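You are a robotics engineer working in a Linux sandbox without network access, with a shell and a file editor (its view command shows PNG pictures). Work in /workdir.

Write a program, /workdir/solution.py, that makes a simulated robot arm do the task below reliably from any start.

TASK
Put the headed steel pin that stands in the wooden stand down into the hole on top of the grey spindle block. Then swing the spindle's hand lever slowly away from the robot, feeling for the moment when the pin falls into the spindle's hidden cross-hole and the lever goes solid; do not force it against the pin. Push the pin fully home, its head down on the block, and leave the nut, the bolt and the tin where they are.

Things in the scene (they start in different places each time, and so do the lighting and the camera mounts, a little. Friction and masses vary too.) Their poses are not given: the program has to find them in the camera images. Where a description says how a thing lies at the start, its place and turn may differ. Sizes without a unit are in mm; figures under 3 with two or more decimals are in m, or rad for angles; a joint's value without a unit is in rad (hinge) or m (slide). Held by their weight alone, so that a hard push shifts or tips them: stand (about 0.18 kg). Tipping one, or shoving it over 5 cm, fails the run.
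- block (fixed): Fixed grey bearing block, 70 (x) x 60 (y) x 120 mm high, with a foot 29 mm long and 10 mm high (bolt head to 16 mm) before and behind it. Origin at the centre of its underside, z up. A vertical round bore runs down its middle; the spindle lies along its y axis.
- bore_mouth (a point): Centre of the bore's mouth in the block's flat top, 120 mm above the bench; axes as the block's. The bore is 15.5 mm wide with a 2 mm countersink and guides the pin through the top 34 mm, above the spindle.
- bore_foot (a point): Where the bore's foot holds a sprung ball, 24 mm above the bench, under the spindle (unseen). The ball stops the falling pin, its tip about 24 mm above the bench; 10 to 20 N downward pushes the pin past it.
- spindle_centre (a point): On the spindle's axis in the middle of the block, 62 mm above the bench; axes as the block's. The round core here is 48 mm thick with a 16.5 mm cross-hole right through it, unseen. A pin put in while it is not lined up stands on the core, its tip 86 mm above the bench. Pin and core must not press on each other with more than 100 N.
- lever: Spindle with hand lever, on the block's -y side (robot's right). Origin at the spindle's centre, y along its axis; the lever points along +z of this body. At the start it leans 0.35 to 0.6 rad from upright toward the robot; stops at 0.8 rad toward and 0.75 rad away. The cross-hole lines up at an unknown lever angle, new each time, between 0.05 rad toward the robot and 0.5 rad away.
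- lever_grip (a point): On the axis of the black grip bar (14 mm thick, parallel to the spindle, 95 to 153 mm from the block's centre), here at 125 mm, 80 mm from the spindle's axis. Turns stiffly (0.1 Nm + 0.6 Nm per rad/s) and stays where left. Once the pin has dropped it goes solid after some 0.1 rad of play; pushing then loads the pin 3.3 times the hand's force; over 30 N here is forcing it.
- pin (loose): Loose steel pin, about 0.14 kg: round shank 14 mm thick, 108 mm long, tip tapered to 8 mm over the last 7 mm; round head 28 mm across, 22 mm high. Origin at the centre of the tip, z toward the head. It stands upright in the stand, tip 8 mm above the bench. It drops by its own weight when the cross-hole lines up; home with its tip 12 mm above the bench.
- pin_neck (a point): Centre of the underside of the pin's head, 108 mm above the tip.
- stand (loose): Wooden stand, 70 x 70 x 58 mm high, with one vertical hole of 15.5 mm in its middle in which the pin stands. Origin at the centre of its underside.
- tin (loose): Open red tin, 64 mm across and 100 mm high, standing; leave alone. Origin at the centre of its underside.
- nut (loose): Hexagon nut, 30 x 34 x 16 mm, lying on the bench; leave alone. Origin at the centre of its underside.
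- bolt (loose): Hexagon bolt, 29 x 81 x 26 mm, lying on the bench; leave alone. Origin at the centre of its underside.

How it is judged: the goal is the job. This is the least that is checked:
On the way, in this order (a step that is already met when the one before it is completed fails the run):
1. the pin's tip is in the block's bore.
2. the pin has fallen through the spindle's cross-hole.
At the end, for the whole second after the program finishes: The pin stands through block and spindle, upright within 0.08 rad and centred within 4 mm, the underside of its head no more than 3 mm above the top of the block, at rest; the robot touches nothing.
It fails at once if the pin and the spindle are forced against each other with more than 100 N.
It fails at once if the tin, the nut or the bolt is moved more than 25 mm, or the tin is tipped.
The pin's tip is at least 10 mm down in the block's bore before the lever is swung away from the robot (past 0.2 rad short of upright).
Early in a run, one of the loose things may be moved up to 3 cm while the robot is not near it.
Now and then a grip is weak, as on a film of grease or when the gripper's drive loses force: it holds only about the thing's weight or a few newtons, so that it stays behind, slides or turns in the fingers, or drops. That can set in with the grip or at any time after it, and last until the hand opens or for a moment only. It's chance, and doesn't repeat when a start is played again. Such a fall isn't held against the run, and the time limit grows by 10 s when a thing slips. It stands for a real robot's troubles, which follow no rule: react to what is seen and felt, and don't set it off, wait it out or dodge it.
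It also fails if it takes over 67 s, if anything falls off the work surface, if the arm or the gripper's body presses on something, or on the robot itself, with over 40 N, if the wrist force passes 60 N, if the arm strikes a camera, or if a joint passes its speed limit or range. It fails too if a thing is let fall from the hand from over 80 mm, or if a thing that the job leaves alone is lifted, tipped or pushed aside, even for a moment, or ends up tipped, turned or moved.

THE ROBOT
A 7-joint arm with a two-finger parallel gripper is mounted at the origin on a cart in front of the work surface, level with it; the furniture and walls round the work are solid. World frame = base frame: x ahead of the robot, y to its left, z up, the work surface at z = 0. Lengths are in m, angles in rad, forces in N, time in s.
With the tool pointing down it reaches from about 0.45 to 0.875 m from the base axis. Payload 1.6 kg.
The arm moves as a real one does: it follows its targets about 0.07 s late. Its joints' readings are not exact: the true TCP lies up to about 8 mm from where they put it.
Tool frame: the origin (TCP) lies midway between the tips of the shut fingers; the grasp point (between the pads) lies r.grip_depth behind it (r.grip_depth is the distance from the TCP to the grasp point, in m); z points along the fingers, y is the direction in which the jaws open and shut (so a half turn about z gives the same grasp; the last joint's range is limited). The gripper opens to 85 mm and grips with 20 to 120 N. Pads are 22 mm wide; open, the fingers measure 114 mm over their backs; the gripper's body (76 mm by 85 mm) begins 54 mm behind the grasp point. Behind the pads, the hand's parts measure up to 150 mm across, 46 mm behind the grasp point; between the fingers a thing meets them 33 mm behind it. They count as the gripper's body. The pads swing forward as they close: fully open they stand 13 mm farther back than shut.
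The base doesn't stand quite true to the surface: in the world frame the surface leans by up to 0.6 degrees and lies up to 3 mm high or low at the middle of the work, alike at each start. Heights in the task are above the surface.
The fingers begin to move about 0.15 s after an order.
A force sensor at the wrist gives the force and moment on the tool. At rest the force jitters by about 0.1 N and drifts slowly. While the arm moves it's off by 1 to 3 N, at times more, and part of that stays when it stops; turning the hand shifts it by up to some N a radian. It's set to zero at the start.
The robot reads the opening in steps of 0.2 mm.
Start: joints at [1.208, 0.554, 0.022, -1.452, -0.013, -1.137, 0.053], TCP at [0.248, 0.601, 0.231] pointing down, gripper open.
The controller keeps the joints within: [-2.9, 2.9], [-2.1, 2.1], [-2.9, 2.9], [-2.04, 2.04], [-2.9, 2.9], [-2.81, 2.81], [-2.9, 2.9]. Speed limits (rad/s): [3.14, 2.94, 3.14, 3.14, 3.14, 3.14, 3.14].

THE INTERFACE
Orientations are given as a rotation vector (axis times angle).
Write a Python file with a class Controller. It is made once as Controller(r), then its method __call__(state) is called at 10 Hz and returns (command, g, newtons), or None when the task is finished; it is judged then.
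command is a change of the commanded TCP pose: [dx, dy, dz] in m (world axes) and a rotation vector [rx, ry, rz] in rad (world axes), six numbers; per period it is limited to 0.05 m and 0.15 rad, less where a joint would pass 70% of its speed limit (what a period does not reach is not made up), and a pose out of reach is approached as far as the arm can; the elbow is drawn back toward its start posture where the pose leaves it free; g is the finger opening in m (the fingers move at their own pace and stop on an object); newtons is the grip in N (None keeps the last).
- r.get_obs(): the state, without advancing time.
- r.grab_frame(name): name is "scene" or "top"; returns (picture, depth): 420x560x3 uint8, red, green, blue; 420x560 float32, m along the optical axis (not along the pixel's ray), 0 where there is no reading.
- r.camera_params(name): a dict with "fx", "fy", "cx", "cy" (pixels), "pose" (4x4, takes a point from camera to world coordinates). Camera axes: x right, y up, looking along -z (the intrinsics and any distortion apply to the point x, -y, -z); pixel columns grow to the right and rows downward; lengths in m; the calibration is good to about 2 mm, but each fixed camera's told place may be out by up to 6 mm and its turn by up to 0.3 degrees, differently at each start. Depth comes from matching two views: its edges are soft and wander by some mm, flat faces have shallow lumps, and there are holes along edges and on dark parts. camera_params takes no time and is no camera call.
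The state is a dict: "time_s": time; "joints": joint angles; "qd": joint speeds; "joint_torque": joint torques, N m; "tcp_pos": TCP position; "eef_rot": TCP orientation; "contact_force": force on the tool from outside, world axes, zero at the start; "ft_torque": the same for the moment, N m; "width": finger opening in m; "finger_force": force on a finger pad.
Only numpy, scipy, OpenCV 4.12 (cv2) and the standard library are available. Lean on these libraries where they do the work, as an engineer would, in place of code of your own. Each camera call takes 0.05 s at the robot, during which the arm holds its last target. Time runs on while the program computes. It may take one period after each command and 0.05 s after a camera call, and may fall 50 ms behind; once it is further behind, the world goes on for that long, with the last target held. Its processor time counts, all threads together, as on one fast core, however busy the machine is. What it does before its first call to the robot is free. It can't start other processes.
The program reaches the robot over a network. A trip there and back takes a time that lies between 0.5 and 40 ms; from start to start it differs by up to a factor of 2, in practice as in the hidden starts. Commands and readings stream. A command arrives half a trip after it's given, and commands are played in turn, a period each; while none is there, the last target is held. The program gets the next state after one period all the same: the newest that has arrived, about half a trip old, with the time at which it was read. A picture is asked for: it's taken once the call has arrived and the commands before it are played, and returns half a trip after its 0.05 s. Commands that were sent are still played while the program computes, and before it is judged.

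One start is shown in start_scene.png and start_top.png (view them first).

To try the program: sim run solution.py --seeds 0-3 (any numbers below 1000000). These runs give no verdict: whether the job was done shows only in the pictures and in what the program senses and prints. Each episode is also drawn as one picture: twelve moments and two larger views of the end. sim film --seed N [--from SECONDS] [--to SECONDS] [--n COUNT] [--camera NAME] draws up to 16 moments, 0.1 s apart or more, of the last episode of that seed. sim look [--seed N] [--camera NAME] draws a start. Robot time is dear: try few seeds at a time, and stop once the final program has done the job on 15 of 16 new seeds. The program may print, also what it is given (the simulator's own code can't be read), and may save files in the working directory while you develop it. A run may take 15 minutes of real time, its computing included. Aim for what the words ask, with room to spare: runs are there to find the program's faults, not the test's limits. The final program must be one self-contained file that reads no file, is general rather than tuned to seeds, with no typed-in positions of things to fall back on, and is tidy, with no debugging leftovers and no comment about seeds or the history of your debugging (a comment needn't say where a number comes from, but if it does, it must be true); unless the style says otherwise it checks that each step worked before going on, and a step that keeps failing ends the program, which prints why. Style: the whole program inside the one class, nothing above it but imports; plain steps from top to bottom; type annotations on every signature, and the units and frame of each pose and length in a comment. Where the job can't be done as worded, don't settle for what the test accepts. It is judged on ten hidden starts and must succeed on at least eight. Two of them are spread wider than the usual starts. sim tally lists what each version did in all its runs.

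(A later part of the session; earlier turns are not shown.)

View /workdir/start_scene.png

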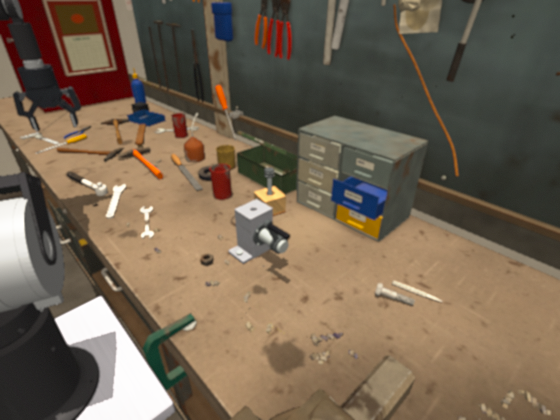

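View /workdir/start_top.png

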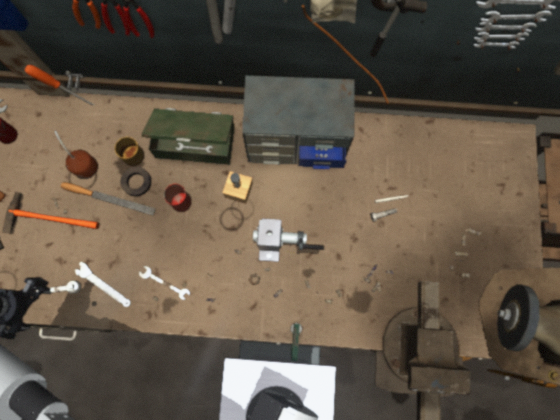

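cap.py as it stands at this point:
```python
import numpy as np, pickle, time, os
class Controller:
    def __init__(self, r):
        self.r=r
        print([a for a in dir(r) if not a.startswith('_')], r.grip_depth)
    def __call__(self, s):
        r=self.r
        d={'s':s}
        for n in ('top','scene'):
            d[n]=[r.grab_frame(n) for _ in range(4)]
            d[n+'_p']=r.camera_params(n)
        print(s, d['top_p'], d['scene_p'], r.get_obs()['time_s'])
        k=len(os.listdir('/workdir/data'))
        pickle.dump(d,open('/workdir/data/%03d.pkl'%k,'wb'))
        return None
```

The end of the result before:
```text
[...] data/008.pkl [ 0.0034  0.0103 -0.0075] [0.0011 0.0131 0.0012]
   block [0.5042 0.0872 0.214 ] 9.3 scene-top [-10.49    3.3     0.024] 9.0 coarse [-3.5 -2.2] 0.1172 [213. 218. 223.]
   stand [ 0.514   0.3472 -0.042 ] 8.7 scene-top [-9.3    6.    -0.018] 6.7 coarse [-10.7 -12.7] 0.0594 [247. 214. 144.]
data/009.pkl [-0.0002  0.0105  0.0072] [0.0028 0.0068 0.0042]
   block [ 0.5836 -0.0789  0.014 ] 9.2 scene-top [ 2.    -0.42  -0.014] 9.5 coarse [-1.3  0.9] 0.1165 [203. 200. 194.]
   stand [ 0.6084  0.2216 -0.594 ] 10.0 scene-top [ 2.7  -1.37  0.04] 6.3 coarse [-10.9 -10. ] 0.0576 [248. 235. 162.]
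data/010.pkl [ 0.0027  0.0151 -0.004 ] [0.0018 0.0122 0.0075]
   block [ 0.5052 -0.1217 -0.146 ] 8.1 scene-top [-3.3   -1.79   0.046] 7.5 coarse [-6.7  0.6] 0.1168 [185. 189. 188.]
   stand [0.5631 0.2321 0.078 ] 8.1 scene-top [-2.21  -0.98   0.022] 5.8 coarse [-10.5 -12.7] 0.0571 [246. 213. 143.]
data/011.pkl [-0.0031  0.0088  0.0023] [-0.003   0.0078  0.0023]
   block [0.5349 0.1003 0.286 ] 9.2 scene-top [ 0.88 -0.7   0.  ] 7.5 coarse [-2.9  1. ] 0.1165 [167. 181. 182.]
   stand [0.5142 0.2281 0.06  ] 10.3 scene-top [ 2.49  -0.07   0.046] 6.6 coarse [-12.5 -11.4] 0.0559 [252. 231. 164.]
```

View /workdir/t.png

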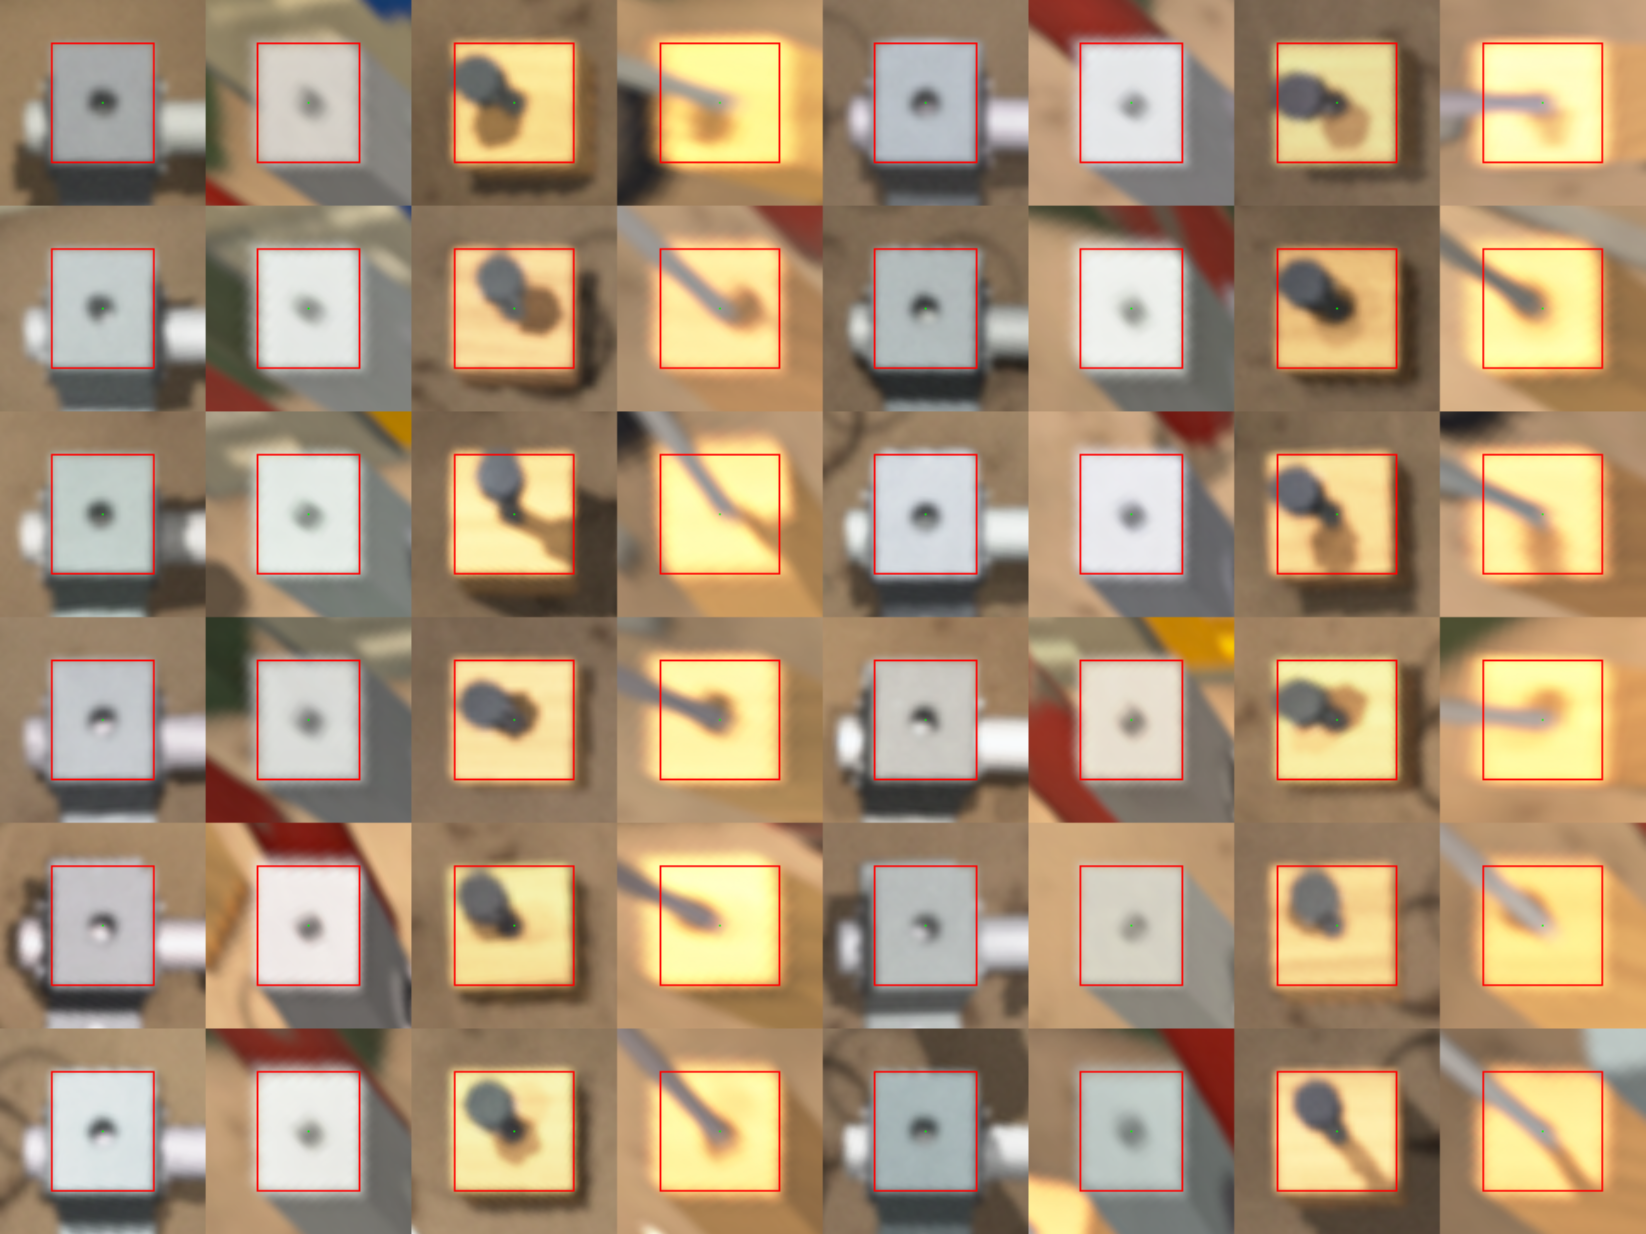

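```bash
cd /workdir; mkdir -p logs; cat > ex1.py <<'E'
import numpy as np, pickle
from scipy.spatial.transform import Rotation as Rot
class Controller:
    def __init__(s, r):
        s.r=r; s.g=s.run(); s.log=[]; s.w=0.0; s.tag=''
    def __call__(s, st):
        s.s=st
        if not s.log: s.p=st['tcp_pos'].copy(); s.R=Rot.from_rotvec(st['eef_rot'])
        s.log.append(dict(st,cmd=s.p.copy(),tag=s.tag))
        c=next(s.g,None)
        if c is None: pickle.dump(s.log,open('/workdir/logs/ex1.pkl','wb'))
        return c
    def cmd(s,p,R):
        c=np.r_[p-s.p,(R*s.R.inv()).as_rotvec()]; s.p=p.copy(); s.R=R
        return c,s.w,20
    def move(s,p,yaw,v=.35):
        R=Rot.from_rotvec([0,0,yaw])*Rot.from_rotvec([np.pi,0,0]); p0=s.p;R0=s.R;rv=(R*R0.inv()).as_rotvec()
        n=int(max(np.linalg.norm(p-p0)/v*15,np.linalg.norm(rv)/.14*1.5,2))+1
        for i in range(1,n+1):
            t=i/n;t=t*t*(3-2*t); yield s.cmd(p0+(p-p0)*t,Rot.from_rotvec(rv*t)*R0)
    def wait(s,n):
        for _ in range(n): yield s.cmd(s.p,s.R)
    def touch(s,d,v,tag):
        yield from s.wait(3); s.tag=tag; f0=s.s['contact_force'].copy()
        for i in range(60):
            if -(s.s['contact_force']-f0)@d>4: break
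            yield s.cmd(s.p+d*v*.1,s.R)
        yield from s.wait(5); s.tag=''
        yield from s.move(s.p-d*.01,s.yaw)
    def run(s):
        b=np.array([.6243+.004,.0097-.003,0]);yaw=s.yaw=-.14
        X=np.array([np.cos(yaw),np.sin(yaw),0]);Z=np.array([0,0,1.]);Y=np.cross(Z,X)
        s.tag='go';yield from s.move(b+.2*Z,yaw);yield from s.wait(5)
        yield from s.move(b+.135*Z,yaw)
        yield from s.touch(-Z,.01,'top'); z=s.p[2]-.009
        yield from s.move(b-.06*X+(z+.01)*Z,yaw);yield from s.move(b-.06*X+(z-.008)*Z,yaw)
        yield from s.touch(X,.01,'front')
        yield from s.move(b-.06*X+(z+.015)*Z,yaw);yield from s.move(b+.06*X+(z+.015)*Z,yaw);yield from s.move(b+.06*X+(z-.008)*Z,yaw)
        yield from s.touch(-X,.02,'back')
        yield from s.move(b+.06*X+(z+.015)*Z,yaw);yield from s.move(b+.06*Y+(z+.015)*Z,yaw);yield from s.move(b+.06*Y+(z-.008)*Z,yaw)
        yield from s.touch(-Y,.015,'left_backs')
        yaw=s.yaw=yaw+np.pi/2
        yield from s.move(b+.06*Y+(z+.015)*Z,yaw);yield from s.move(b+.06*Y+(z-.008)*Z,yaw)
        yield from s.touch(-Y,.015,'left')
        yield from s.move(b+.06*Y+(z+.03)*Z,yaw)
        s.tag='reach'
        yield from s.move(np.array([.52,0,.15]),0);yield from s.move(np.array([.52,0,.12]),0)
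        yield from s.move(np.array([.40,0,.12]),0,.1);yield from s.wait(4)
E
sim run ex1.py --seeds 0 --film; python3 - <<'E'
import pickle,numpy as np
np.set_printoptions(precision=2,suppress=True,linewidth=200)
for l in pickle.load(open('/workdir/logs/ex1.pkl','rb')):
    if l['tag']: print(l['tag'],'%.2f'%l['time_s'],l['tcp_pos']*1e3,(l['cmd']-l['tcp_pos'])*1e3,l['contact_force'],'%.1f'%(l['width']*1e3),l['joints'] if l['tag'] in('go','reach') else '')
E
```

```text
seed 0: stopped at 14.69 s: the force at the wrist passed 60 N (14.69 s)
  peaks (forces smoothed over 0.04 s; joint_speed as a share of its limit): {'wrist_N': 63.87, 'joint_speed': 0.26}
seed 0 drawn, picture: /workdir/pics/film_13_0.png
1 run
Traceback (most recent call last):
  File "<stdin>", line 3, in <module>
FileNotFoundError: [Errno 2] No such file or directory: '/workdir/logs/ex1.pkl'
```

View /workdir/pics/film_13_0.png

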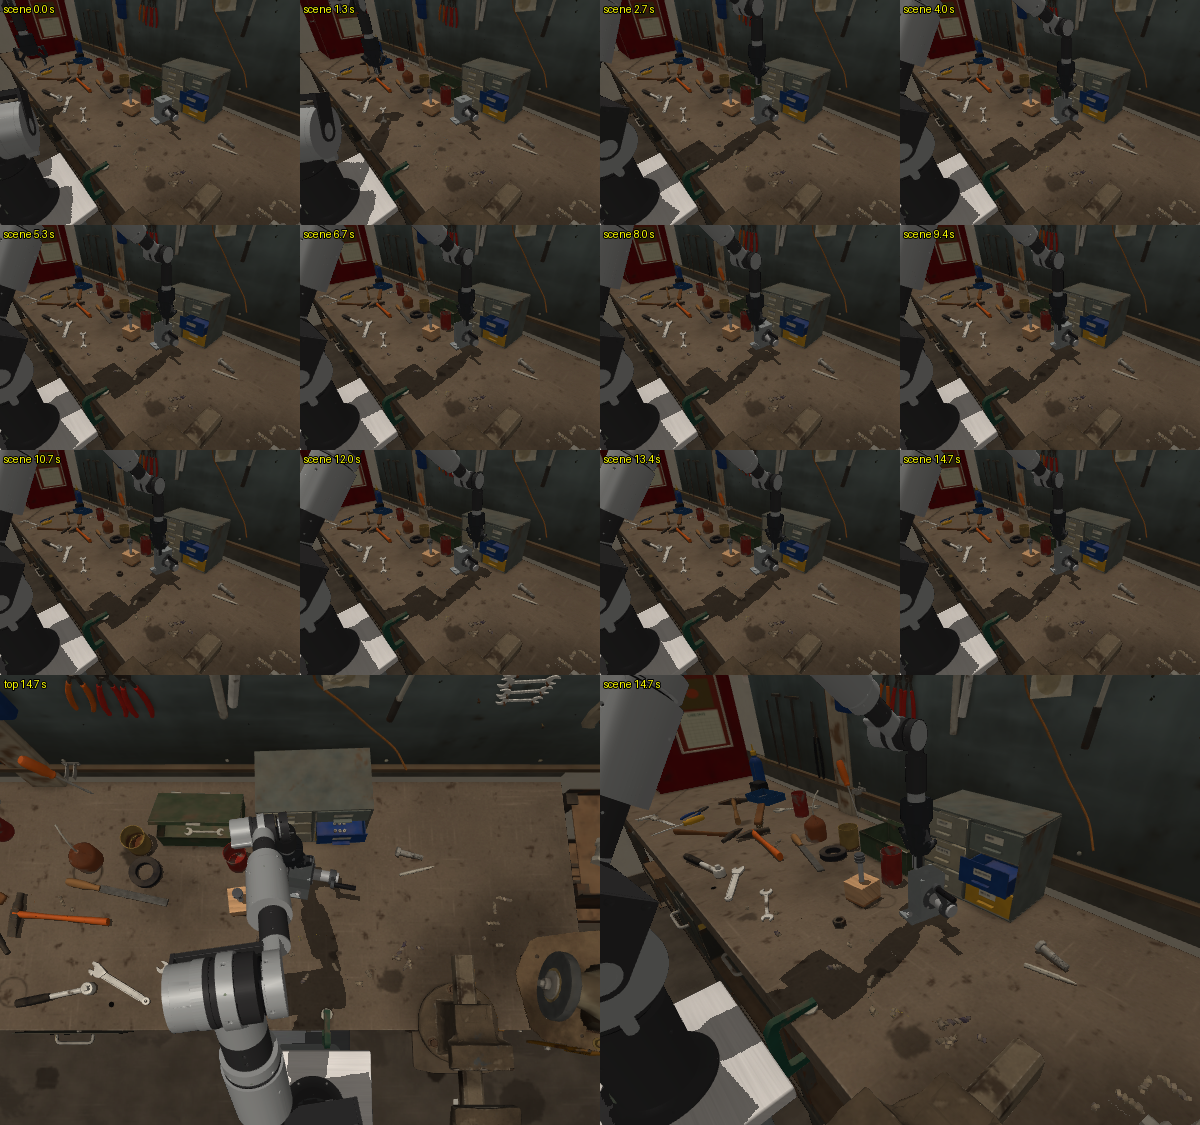

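```bash
cd /workdir; python3 - <<'E'
import pickle
for k in (0,1): print(pickle.load(open('data/%03d.pkl'%k,'rb'))['top_p']['pose'][:3,3])
E
sed -i 's/\[.6243+.004,.0097-.003,0\]/[.6426-.003,.0281-.002,0]/; s/s.yaw=-.14/s.yaw=-.175/; s/if c is None: pickle/if len(s.log)%5==0 or c is None: pickle/' ex1.py
sim run ex1.py --seeds 0; python3 - <<'E'
import pickle,numpy as np
np.set_printoptions(precision=2,suppress=True,linewidth=200)
for l in pickle.load(open('/workdir/logs/ex1.pkl','rb')):
    if l['tag']: print(l['tag'],'%.2f'%l['time_s'],l['tcp_pos']*1e3,(l['cmd']-l['tcp_pos'])*1e3,l['contact_force'],'%.1f'%(l['width']*1e3),l['joints'] if l['tag'] in('reach',) else '')
E
```

```text
[0.28297404 0.01240402 1.38873458]
[0.28319471 0.02305058 1.39332205]
seed 0: ran (25.8 s)
  peaks (forces smoothed over 0.04 s; joint_speed as a share of its limit): {'wrist_N': 18.88, 'joint_speed': 0.37}
seed 0 drawn, picture: /workdir/pics/film_14_0.png
1 run
go 0.10 [247.3  600.38 230.36] [ 1.33 -1.72 -0.02] [-0.14  0.1   0.07] 85.5 
go 0.20 [248.73 597.8  229.82] [ 3.62 -4.59  0.23] [-1.02  0.91 -0.2 ] 79.9 
go 0.30 [253.74 590.67 229.65] [ 4.6  -6.22 -0.07] [-0.72  0.22  0.2 ] 66.2 
go 0.40 [261.28 580.28 229.71] [ 5.13 -7.66 -0.75] [-0.7   0.32  0.42] 51.6 
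go 0.50 [270.58 567.08 229.43] [ 5.82 -9.1  -1.24] [-0.22  0.33  0.14] 36.2 
go 0.60 [281.53 551.24 228.77] [  6.61 -10.45  -1.49] [-0.67  0.14 -0.15] 20.2 
go 0.70 [294.08 533.   227.86] [  7.38 -11.7   -1.62] [-0.83  0.25 -0.11] 4.6 
go 0.80 [308.04 512.61 226.81] [  8.11 -12.84  -1.72] [-0.49  0.5  -0.51] 0.0 
go 0.90 [323.31 490.31 225.66] [  8.76 -13.86  -1.8 ] [-0.44 -0.14 -0.37] 0.0 
go 1.00 [339.69 466.34 224.39] [  9.35 -14.73  -1.85] [ 0.13  0.39 -0.71] 0.0 
go 1.10 [357.   440.93 223.1 ] [  9.88 -15.45  -1.94] [ 0.15  0.17 -0.38] 0.0 
go 1.20 [375.1  414.35 221.78] [ 10.32 -16.02  -2.05] [ 0.91  0.9  -0.5 ] 0.0 
go 1.30 [393.81 386.87 220.39] [ 10.67 -16.45  -2.15] [-0.87 -0.05 -0.26] 0.0 
go 1.40 [412.97 358.71 218.96] [ 10.92 -16.72  -2.22] [ 0.23  1.29 -0.52] 0.0 
go 1.50 [432.41 330.17 217.97] [ 11.06 -16.86  -2.75] [ 0.51  0.9  -0.15] 0.0 
go 1.60 [451.81 301.3  216.92] [ 11.25 -16.66  -3.22] [0.49 0.85 0.17] 0.0 
go 1.70 [470.48 272.13 214.9 ] [ 11.99 -15.91  -2.71] [ 0.17 -0.2  -0.21] 0.0 
go 1.80 [490.03 244.05 213.36] [ 11.49 -15.75  -2.64] [-0.14  0.08 -0.38] 0.0 
go 1.90 [509.1  216.48 211.88] [ 10.97 -15.32  -2.6 ] [ 0.85 -0.57 -0.07] 0.0 
go 2.00 [527.29 189.63 210.42] [ 10.62 -14.61  -2.53] [ 0.4  -0.42 -0.05] 0.0 
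go 2.10 [544.73 163.91 209.01] [ 10.14 -13.74  -2.44] [ 0.2  -0.37  0.42] 0.0 
go 2.20 [561.23 139.56 207.67] [  9.56 -12.7   -2.33] [-0.49 -0.58  0.02] 0.0 
go 2.30 [576.62 116.83 206.41] [  8.88 -11.5   -2.21] [0.42 0.42 0.38] 0.0 
go 2.40 [590.75  95.33 205.38] [ 8.05 -9.49 -2.21] [ 0.55 -0.47 -0.74] 0.0 
go 2.50 [603.39  75.79 204.49] [ 7.15 -7.14 -2.24] [ 0.26 -0.82 -0.52] 0.0 
go 2.60 [614.36  59.59 203.55] [ 6.18 -5.58 -2.07] [ 0.33 -1.14 -0.35] 0.0 
go 2.70 [623.49  46.45 202.69] [ 5.13 -4.27 -1.84] [ 0.38 -0.49 -0.77] 0.0 
go 2.80 [630.96  37.05 201.89] [ 3.64 -3.64 -1.5 ] [ 1.01 -0.81 -0.64] 0.0 
go 2.90 [636.2   30.42 201.14] [ 2.12 -2.45 -1.05] [ 0.98 -1.   -0.08] 0.0 
go 3.00 [638.99  26.88 200.72] [ 0.61 -0.78 -0.72] [ 0.6  -1.12 -0.17] 0.0 
go 3.10 [639.78  26.37 200.24] [-0.18 -0.27 -0.24] [ 0.97 -0.33 -0.32] 0.0 
go 3.20 [640.19  27.17 200.56] [-0.59 -1.07 -0.56] [ 0.67 -0.64 -0.2 ] 0.0 
go 3.30 [639.87  27.3  200.87] [-0.27 -1.2  -0.87] [ 0.62 -0.57 -0.21] 0.0 
go 3.40 [639.86  27.07 201.  ] [-0.26 -0.97 -1.  ] [ 0.51 -0.64 -0.06] 0.0 
go 3.50 [639.84  26.86 200.97] [-0.24 -0.76 -0.97] [ 0.51 -0.43 -0.11] 0.0 
go 3.60 [641.22  26.74 196.78] [ -1.62  -0.64 -13.63] [ 0.4  -0.59  0.89] 0.0 
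go 3.70 [641.8   26.52 176.25] [ -2.2   -0.42 -24.4 ] [ 0.69 -0.93  1.59] 0.0 
go 3.80 [639.39  26.17 146.86] [  0.21  -0.07 -11.86] [ 0.41 -0.96 -1.08] 0.0 
go 3.90 [637.84  26.65 132.73] [ 1.76 -0.55  2.27] [ 0.22 -0.65 -2.35] 0.0 
go 4.00 [639.1   26.47 134.22] [ 0.5  -0.37  0.78] [ 0.06 -0.23 -0.11] 0.0 
go 4.10 [640.35  26.49 136.83] [-0.75 -0.39 -1.83] [ 0.47 -0.57  0.03] 0.0 
top 4.20 [640.73  26.68 137.03] [-1.13 -0.58 -3.03] [ 0.63 -0.45  0.22] 0.0 
top 4.30 [640.32  26.71 135.68] [-0.72 -0.61 -2.68] [ 0.7  -0.57 -0.17] 0.0 
top 4.40 [640.19  26.65 134.53] [-0.59 -0.55 -2.53] [ 0.22 -0.51 -0.29] 0.0 
top 4.50 [640.15  26.62 133.45] [-0.55 -0.52 -2.45] [ 0.62 -0.61 -0.16] 0.0 
top 4.60 [640.06  26.59 132.14] [-0.46 -0.49 -2.14] [ 0.6  -0.49 -0.11] 0.0 
top 4.70 [639.94  26.58 130.77] [-0.34 -0.48 -1.77] [ 0.26 -0.59  0.02] 0.0 
top 4.80 [639.88  26.57 129.56] [-0.28 -0.47 -1.56] [ 0.35 -0.59 -0.26] 0.0 
top 4.90 [639.87  26.57 128.48] [-0.27 -0.47 -1.48] [ 0.48 -0.6  -0.13] 0.0 
top 5.00 [639.86  26.56 127.45] [-0.26 -0.46 -1.45] [ 0.35 -0.62 -0.18] 0.0 
top 5.10 [639.85  26.57 126.44] [-0.25 -0.47 -1.44] [ 0.21 -0.61 -0.27] 0.0 
top 5.20 [639.85  26.56 125.43] [-0.25 -0.46 -1.43] [ 0.18 -0.88 -0.17] 0.0 
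top 5.30 [639.85  26.57 124.42] [-0.25 -0.47 -1.42] [ 0.53 -0.66 -0.17] 0.0 
top 5.40 [639.84  26.56 123.41] [-0.24 -0.46 -1.41] [ 0.27 -0.4  -0.27] 0.0 
top 5.50 [639.84  26.56 122.41] [-0.24 -0.46 -1.41] [ 0.26 -0.77 -0.16] 0.0 
top 5.60 [639.84  26.56 121.41] [-0.24 -0.46 -1.41] [ 0.29 -0.72 -0.05] 0.0 
top 5.70 [639.84  26.56 120.41] [-0.24 -0.46 -1.41] [ 0.35 -0.71 -0.07] 0.0 
top 5.80 [639.84  26.56 119.41] [-0.24 -0.46 -1.41] [ 0.51 -0.57 -0.1 ] 0.0 
top 5.90 [639.84  26.57 118.41] [-0.24 -0.47 -1.41] [ 0.54 -0.77  0.05] 0.0 
top 6.00 [639.87  26.56 117.75] [-0.27 -0.46 -1.75] [-3.03  0.49 11.49] 0.0 
top 6.10 [639.87  26.56 117.71] [-0.27 -0.46 -1.71] [-5.88  1.27 18.69] 0.0 
top 6.20 [639.87  26.57 117.73] [-0.27 -0.47 -1.73] [-5.06  0.88 16.94] 0.0 
top 6.30 [639.87  26.57 117.73] [-0.27 -0.47 -1.73] [-4.69  0.78 16.61] 0.0 
top 6.40 [639.87  26.57 117.74] [-0.27 -0.47 -1.74] [-4.24  0.71 16.22] 0.0 
top 6.50 [639.87  26.58 117.74] [-0.27 -0.48 -1.74] [-4.13  0.89 16.37] 0.0 
front 7.80 [581.    37.23 109.51] [ 0.5  -0.86 -0.51] [ 0.85 -0.18 -0.19] 0.0 
front 7.90 [581.64  36.89 109.71] [ 0.84 -0.69 -0.71] [ 0.7  -0.15 -0.16] 0.0 
front 8.00 [583.08  36.66 110.44] [ 0.39 -0.64 -1.44] [ 0.45 -0.52 -0.03] 0.0 
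front 8.10 [584.21  36.46 110.45] [ 0.25 -0.61 -1.45] [ 0.77 -0.22  0.05] 0.0 
front 8.20 [585.12  36.26 110.12] [ 0.32 -0.59 -1.12] [ 0.49 -0.46 -0.05] 0.0 
front 8.30 [586.08  36.07 109.92] [ 0.35 -0.57 -0.92] [ 0.54 -0.59  0.02] 0.0 
front 8.40 [587.07  35.89 109.85] [ 0.34 -0.57 -0.85] [ 0.28 -0.7   0.23] 0.0 
front 8.50 [588.06  35.72 109.84] [ 0.33 -0.57 -0.84] [ 0.53 -0.48  0.04] 0.0 
front 8.60 [589.05  35.55 109.85] [ 0.33 -0.57 -0.85] [ 0.47 -0.68 -0.1 ] 0.0 
front 8.70 [590.04  35.38 109.84] [ 0.33 -0.57 -0.84] [ 0.37 -0.67  0.02] 0.0 
front 8.80 [591.02  35.2  109.84] [ 0.33 -0.57 -0.84] [ 0.55 -0.55 -0.1 ] 0.0 
front 8.90 [592.01  35.03 109.84] [ 0.33 -0.57 -0.84] [ 0.31 -0.59 -0.19] 0.0 
front 9.00 [592.27  34.97 109.77] [ 1.04 -0.69 -0.77] [-2.9   0.22  3.17] 0.0 
front 9.10 [592.31  34.96 109.76] [ 1.99 -0.85 -0.76] [-6.79  1.19  6.32] 0.0 
front 9.20 [592.32  34.96 109.74] [ 1.98 -0.85 -0.74] [-8.01  1.36  8.24] 0.0 
front 9.30 [592.32  34.96 109.72] [ 1.98 -0.85 -0.72] [-8.37  1.34  9.34] 0.0 
front 9.40 [592.32  34.96 109.71] [ 1.98 -0.86 -0.71] [-8.63  1.4  10.46] 0.0 
front 9.50 [592.32  34.97 109.66] [ 1.98 -0.86 -0.66] [-8.94  1.29  9.51] -0.0 
front 9.60 [592.32  34.97 109.64] [ 1.98 -0.86 -0.64] [-9.21  1.4  10.76] -0.0 
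back 11.50 [698.37  16.22 109.36] [-1.66 -0.22 -0.36] [ 0.48 -0.49 -0.62] 0.0 
back 11.60 [696.19  16.12 109.56] [-1.44  0.23 -0.56] [ 0.25 -0.46 -0.06] 0.0 
back 11.70 [694.24  16.01 109.94] [-1.46  0.69 -0.94] [ 0.47 -0.74 -0.05] 0.0 
back 11.80 [692.31  16.04 110.03] [-1.5   1.01 -1.03] [ 0.76 -0.57 -0.02] 0.0 
back 11.90 [690.31  16.72 109.93] [-1.47  0.67 -0.93] [ 1.02 -0.77 -0.27] 0.0 
back 12.00 [688.33  17.6  109.85] [-1.46  0.14 -0.85] [ 0.82 -0.8  -0.38] 0.0 
back 12.10 [686.36  18.41 109.82] [-1.47 -0.32 -0.82] [ 0.61 -0.69 -0.34] 0.0 
back 12.20 [684.41  19.07 109.8 ] [-1.48 -0.63 -0.8 ] [ 0.71 -0.6  -0.02] 0.0 
back 12.30 [683.03  19.24 109.9 ] [-2.07 -0.45 -0.9 ] [ 3.47 -1.03 -2.99] 0.0 
back 12.40 [682.98  19.26 110.03] [-3.99 -0.13 -1.03] [ 9.77 -2.17 -7.28] 0.0 
back 12.50 [682.97  19.27 110.12] [-3.98 -0.14 -1.12] [ 13.04  -2.86 -11.16] 0.0 
back 12.60 [682.97  19.27 110.11] [-3.99 -0.14 -1.11] [ 13.    -2.91 -10.39] 0.0 
back 12.70 [682.97  19.27 110.11] [-3.98 -0.13 -1.11] [ 12.89  -2.89 -10.46] 0.0 
back 12.80 [682.97  19.26 110.11] [-3.98 -0.13 -1.11] [ 12.83  -2.87 -10.35] 0.0 
back 12.90 [682.97  19.27 110.11] [-3.98 -0.13 -1.11] [ 12.87  -2.91 -10.32] 0.0 
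left_backs 14.60 [650.19  85.01 109.55] [-0.41 -1.3  -0.55] [ 0.43 -0.51 -0.09] 0.0 
left_backs 14.70 [650.35  83.81 109.98] [-0.83 -1.58 -0.98] [ 0.56 -0.59 -0.25] 0.0 
left_backs 14.80 [649.9   82.27 109.95] [-0.63 -1.52 -0.95] [ 0.46 -0.57 -0.13] 0.0 
left_backs 14.90 [649.53  80.57 109.9 ] [-0.53 -1.3  -0.9 ] [ 0.38 -0.78 -0.22] 0.0 
left_backs 15.00 [649.22  79.06 109.88] [-0.48 -1.26 -0.88] [ 0.34 -0.59 -0.26] 0.0 
left_backs 15.10 [648.92  77.61 109.86] [-0.44 -1.29 -0.86] [ 0.41 -0.29  0.16] 0.0 
left_backs 15.20 [648.67  76.25 109.84] [-0.45 -1.41 -0.84] [ 0.59  1.5  -0.42] -0.0 
left_backs 15.30 [648.66  76.08 109.86] [-0.71 -2.72 -0.86] [ 1.17  6.22 -0.75] -0.0 
left_backs 15.40 [648.65  76.04 109.89] [-0.69 -2.67 -0.89] [ 1.5   7.45 -1.55] -0.0 
left_backs 15.50 [648.65  76.04 109.89] [-0.7  -2.68 -0.89] [ 1.57  7.38 -1.48] -0.0 
left_backs 15.60 [648.65  76.04 109.88] [-0.7  -2.67 -0.88] [ 1.43  7.27 -1.34] -0.0 
left_backs 15.70 [648.65  76.04 109.88] [-0.69 -2.68 -0.88] [ 1.42  7.46 -1.38] -0.0 
left_backs 15.80 [648.65  76.04 109.89] [-0.69 -2.68 -0.89] [ 1.46  7.46 -1.49] -0.0 
left 18.50 [649.85  85.26 109.3 ] [-0.06 -1.55 -0.3 ] [-0.35 -0.11  0.07] 0.0 
left 18.60 [649.67  83.64 109.56] [-0.15 -1.41 -0.56] [-0.53  0.15  0.07] 0.0 
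left 18.70 [649.52  81.95 109.72] [-0.26 -1.2  -0.72] [-0.18  0.06 -0.23] 0.0 
left 18.80 [649.33  80.48 109.82] [-0.33 -1.2  -0.82] [-0.39  0.43 -0.22] 0.0 
left 18.90 [649.12  79.04 109.91] [-0.37 -1.24 -0.91] [-0.04  0.06 -0.24] 0.0 
left 19.00 [648.89  77.59 109.99] [-0.41 -1.27 -0.99] [-0.26 -0.34 -0.23] 0.0 
left 19.10 [648.66  76.14 110.06] [-0.44 -1.3  -1.06] [-0.    0.04 -0.03] 0.0 
left 19.20 [648.54  75.34 110.12] [-0.58 -1.98 -1.12] [ 0.17  2.96 -0.56] -0.0 
left 19.30 [648.52  75.29 110.16] [-0.82 -3.4  -1.16] [ 0.97  6.29 -2.44] 0.0 
left 19.40 [648.48  75.29 110.23] [-0.78 -3.4  -1.23] [ 2.03  6.64 -6.35] 0.0 
left 19.50 [648.48  75.28 110.21] [-0.79 -3.39 -1.21] [ 2.    6.54 -5.72] 0.0 
left 19.60 [648.48  75.28 110.19] [-0.78 -3.39 -1.19] [ 2.   6.5 -5.5] 0.0 
left 19.70 [648.48  75.27 110.19] [-0.78 -3.38 -1.19] [ 2.02  6.47 -5.78] 0.0 
left 19.80 [648.48  75.26 110.17] [-0.79 -3.37 -1.17] [ 1.95  6.61 -5.58] 0.0 
reach 20.50 [651.22  85.63 150.51] [-2.83 -1.53 -3.47] [-0.49  0.19  0.32] 0.0 [ 0.09  0.62  0.12 -1.54 -0.09 -0.97 -1.15]
reach 20.60 [647.58  83.62 149.02] [-3.85 -2.58 -1.87] [ 0.56  0.34 -0.25] 0.0 [ 0.1   0.62  0.11 -1.55 -0.08 -0.97 -1.13]
reach 20.70 [641.01  79.55 147.  ] [-4.49 -3.23  0.31] [ 0.48  0.35 -0.91] 0.0 [ 0.11  0.62  0.09 -1.56 -0.06 -0.96 -1.08]
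reach 20.80 [632.97  74.2  147.1 ] [-5.74 -3.96  0.42] [-0.26 -0.18 -0.04] 0.0 [ 0.12  0.61  0.06 -1.58 -0.04 -0.95 -1.02]
reach 20.90 [623.1   67.66 147.66] [-6.77 -4.56  0.11] [ 0.07  0.11 -0.91] 0.0 [ 0.13  0.6   0.03 -1.61 -0.02 -0.94 -0.94]
reach 21.00 [611.72  60.18 148.12] [-7.45 -4.98 -0.07] [-0.38 -0.08 -0.04] 0.0 [ 0.15  0.58 -0.01 -1.63  0.01 -0.93 -0.84]
reach 21.10 [599.36  52.06 148.54] [-7.84 -5.22 -0.19] [0.9  0.28 0.06] 0.0 [ 0.16  0.57 -0.05 -1.66  0.03 -0.91 -0.74]
reach 21.20 [586.48  43.62 148.94] [-7.95 -5.28 -0.29] [ 0.46 -0.3   0.68] 0.0 [ 0.18  0.56 -0.09 -1.69  0.06 -0.9  -0.64]
reach 21.30 [573.56  35.14 149.34] [-7.78 -5.15 -0.4 ] [-0.19  0.85 -0.42] 0.0 [ 0.2   0.54 -0.12 -1.72  0.08 -0.88 -0.54]
reach 21.40 [561.06  26.93 149.72] [-7.34 -4.85 -0.5 ] [ 0.54  0.73 -0.35] 0.0 [ 0.21  0.53 -0.16 -1.75  0.11 -0.87 -0.43]
reach 21.50 [549.42  19.32 150.06] [-6.61 -4.38 -0.59] [ 0.46 -0.18 -0.5 ] 0.0 [ 0.22  0.52 -0.19 -1.77  0.13 -0.86 -0.34]
reach 21.60 [539.13  12.56 150.37] [-5.61 -3.7  -0.68] [ 0.54 -0.05 -0.  ] 0.0 [ 0.24  0.51 -0.22 -1.79  0.14 -0.85 -0.26]
reach 21.70 [530.63   6.98 150.62] [-4.31 -2.84 -0.77] [-0.03 -0.73  0.08] 0.0 [ 0.25  0.51 -0.25 -1.81  0.16 -0.85 -0.19]
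reach 21.80 [524.4    2.87 150.81] [-2.75 -1.79 -0.85] [ 0.47 -0.26  0.1 ] 0.0 [ 0.25  0.5  -0.26 -1.82  0.17 -0.84 -0.14]
reach 21.90 [520.95   0.56 150.92] [-0.95 -0.56 -0.92] [ 0.2  -0.67  0.25] 0.0 [ 0.25  0.5  -0.27 -1.83  0.17 -0.84 -0.11]
reach 22.00 [520.92   0.32 149.17] [-0.92 -0.32 -6.94] [ 0.32 -0.27  1.08] 0.0 [ 0.25  0.5  -0.27 -1.83  0.17 -0.83 -0.1 ]
reach 22.10 [521.43   0.91 139.66] [ -1.43  -0.91 -11.88] [ 0.62 -0.84  1.3 ] 0.0 [ 0.25  0.51 -0.26 -1.84  0.18 -0.8  -0.11]
reach 22.20 [519.82   1.2  125.12] [ 0.18 -1.2  -5.12] [ 0.16 -0.06 -1.21] 0.0 [ 0.24  0.53 -0.26 -1.85  0.18 -0.78 -0.11]
reach 22.30 [518.6    0.71 118.29] [ 0.44 -0.71  1.71] [ 0.5  -0.13 -0.9 ] 0.0 [ 0.24  0.54 -0.25 -1.86  0.18 -0.77 -0.11]
reach 22.40 [517.8    0.47 118.97] [-1.5  -0.47  1.03] [ 0.59  0.   -0.05] 0.0 [ 0.24  0.54 -0.25 -1.86  0.18 -0.77 -0.11]
reach 22.50 [514.85   0.18 120.21] [-2.89 -0.18 -0.21] [ 0.64 -0.46  0.11] 0.0 [ 0.24  0.53 -0.25 -1.87  0.18 -0.76 -0.11]
reach 22.60 [510.03   0.5  120.67] [-3.74 -0.5  -0.67] [ 0.14 -0.29  0.14] 0.0 [ 0.24  0.52 -0.25 -1.88  0.18 -0.76 -0.11]
reach 22.70 [503.77   0.49 120.79] [-4.32 -0.49 -0.79] [ 0.73 -0.26 -0.04] 0.0 [ 0.25  0.51 -0.25 -1.9   0.18 -0.75 -0.11]
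reach 22.80 [496.44   0.25 120.86] [-4.78 -0.25 -0.86] [ 0.64 -0.02 -0.29] 0.0 [ 0.25  0.5  -0.26 -1.92  0.18 -0.74 -0.11]
reach 22.90 [488.31   0.09 120.92] [-5.17 -0.09 -0.92] [ 0.63 -0.05  0.11] 0.0 [ 0.26  0.49 -0.26 -1.94  0.18 -0.73 -0.11]
reach 23.00 [479.54   0.32 120.93] [-5.45 -0.32 -0.93] [ 0.04 -0.68  0.15] 0.0 [ 0.26  0.48 -0.27 -1.96  0.19 -0.72 -0.12]
reach 23.10 [470.36   0.43 120.96] [-5.62 -0.43 -0.96] [ 0.26 -0.04  0.14] 0.0 [ 0.27  0.47 -0.28 -1.98  0.19 -0.71 -0.12]
reach 23.20 [460.96   0.52 121.01] [-5.69 -0.52 -1.01] [-0.34  0.06  0.05] 0.0 [ 0.29  0.46 -0.29 -2.    0.2  -0.7  -0.13]
reach 23.30 [451.56   0.66 121.12] [-5.65 -0.66 -1.12] [ 0.6  -0.15  0.36] 0.0 [ 0.31  0.46 -0.31 -2.02  0.22 -0.7  -0.14]
reach 23.40 [442.42   0.93 121.56] [-5.56 -0.93 -1.56] [ 0.53 -0.18  0.05] 0.0 [ 0.35  0.46 -0.36 -2.03  0.25 -0.69 -0.17]
reach 23.50 [434.37   0.59 122.29] [-6.03 -0.59 -2.29] [ 0.47  0.15 -0.24] 0.0 [ 0.4   0.47 -0.43 -2.03  0.3  -0.69 -0.22]
reach 23.60 [426.08   0.22 122.24] [-5.52 -0.22 -2.24] [ 0.92 -0.68 -0.15] 0.0 [ 0.47  0.49 -0.52 -2.04  0.37 -0.7  -0.29]
reach 23.70 [418.52   0.26 121.93] [-4.8  -0.26 -1.93] [-0.27 -0.47  0.22] 0.0 [ 0.53  0.51 -0.6  -2.04  0.44 -0.71 -0.35]
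reach 23.80 [412.07   0.32 121.77] [-4.04 -0.32 -1.77] [ 0.77 -0.24 -0.19] 0.0 [ 0.58  0.54 -0.67 -2.04  0.5  -0.73 -0.41]
reach 23.90 [406.9    0.26 121.64] [-3.2  -0.26 -1.64] [ 0.58 -0.35 -0.28] 0.0 [ 0.62  0.56 -0.74 -2.04  0.56 -0.74 -0.46]
reach 24.00 [403.18   0.12 121.48] [-2.21 -0.12 -1.48] [ 0.18 -0.64 -0.3 ] 0.0 [ 0.65  0.59 -0.78 -2.04  0.6  -0.76 -0.5 ]
reach 24.10 [401.01   0.01 121.24] [-1.01 -0.01 -1.24] [ 0.62 -0.54 -0.29] 0.0 [ 0.67  0.6  -0.81 -2.04  0.63 -0.76 -0.52]
reach 24.20 [400.29   0.48 120.94] [-0.29 -0.48 -0.94] [ 0.82 -0.39 -0.28] 0.0 [ 0.68  0.6  -0.82 -2.04  0.63 -0.77 -0.53]
reach 24.30 [400.19   0.6  120.94] [-0.19 -0.6  -0.94] [ 0.85 -0.61 -0.16] 0.0 [ 0.68  0.6  -0.82 -2.04  0.63 -0.77 -0.53]
reach 24.40 [400.11   0.64 120.94] [-0.11 -0.64 -0.94] [ 0.81 -0.59 -0.12] 0.0 [ 0.68  0.6  -0.82 -2.04  0.63 -0.77 -0.53]
reach 24.50 [400.07   0.45 120.94] [-0.07 -0.45 -0.94] [ 0.65 -0.7  -0.13] 0.0 [ 0.67  0.6  -0.82 -2.04  0.63 -0.77 -0.53]
```

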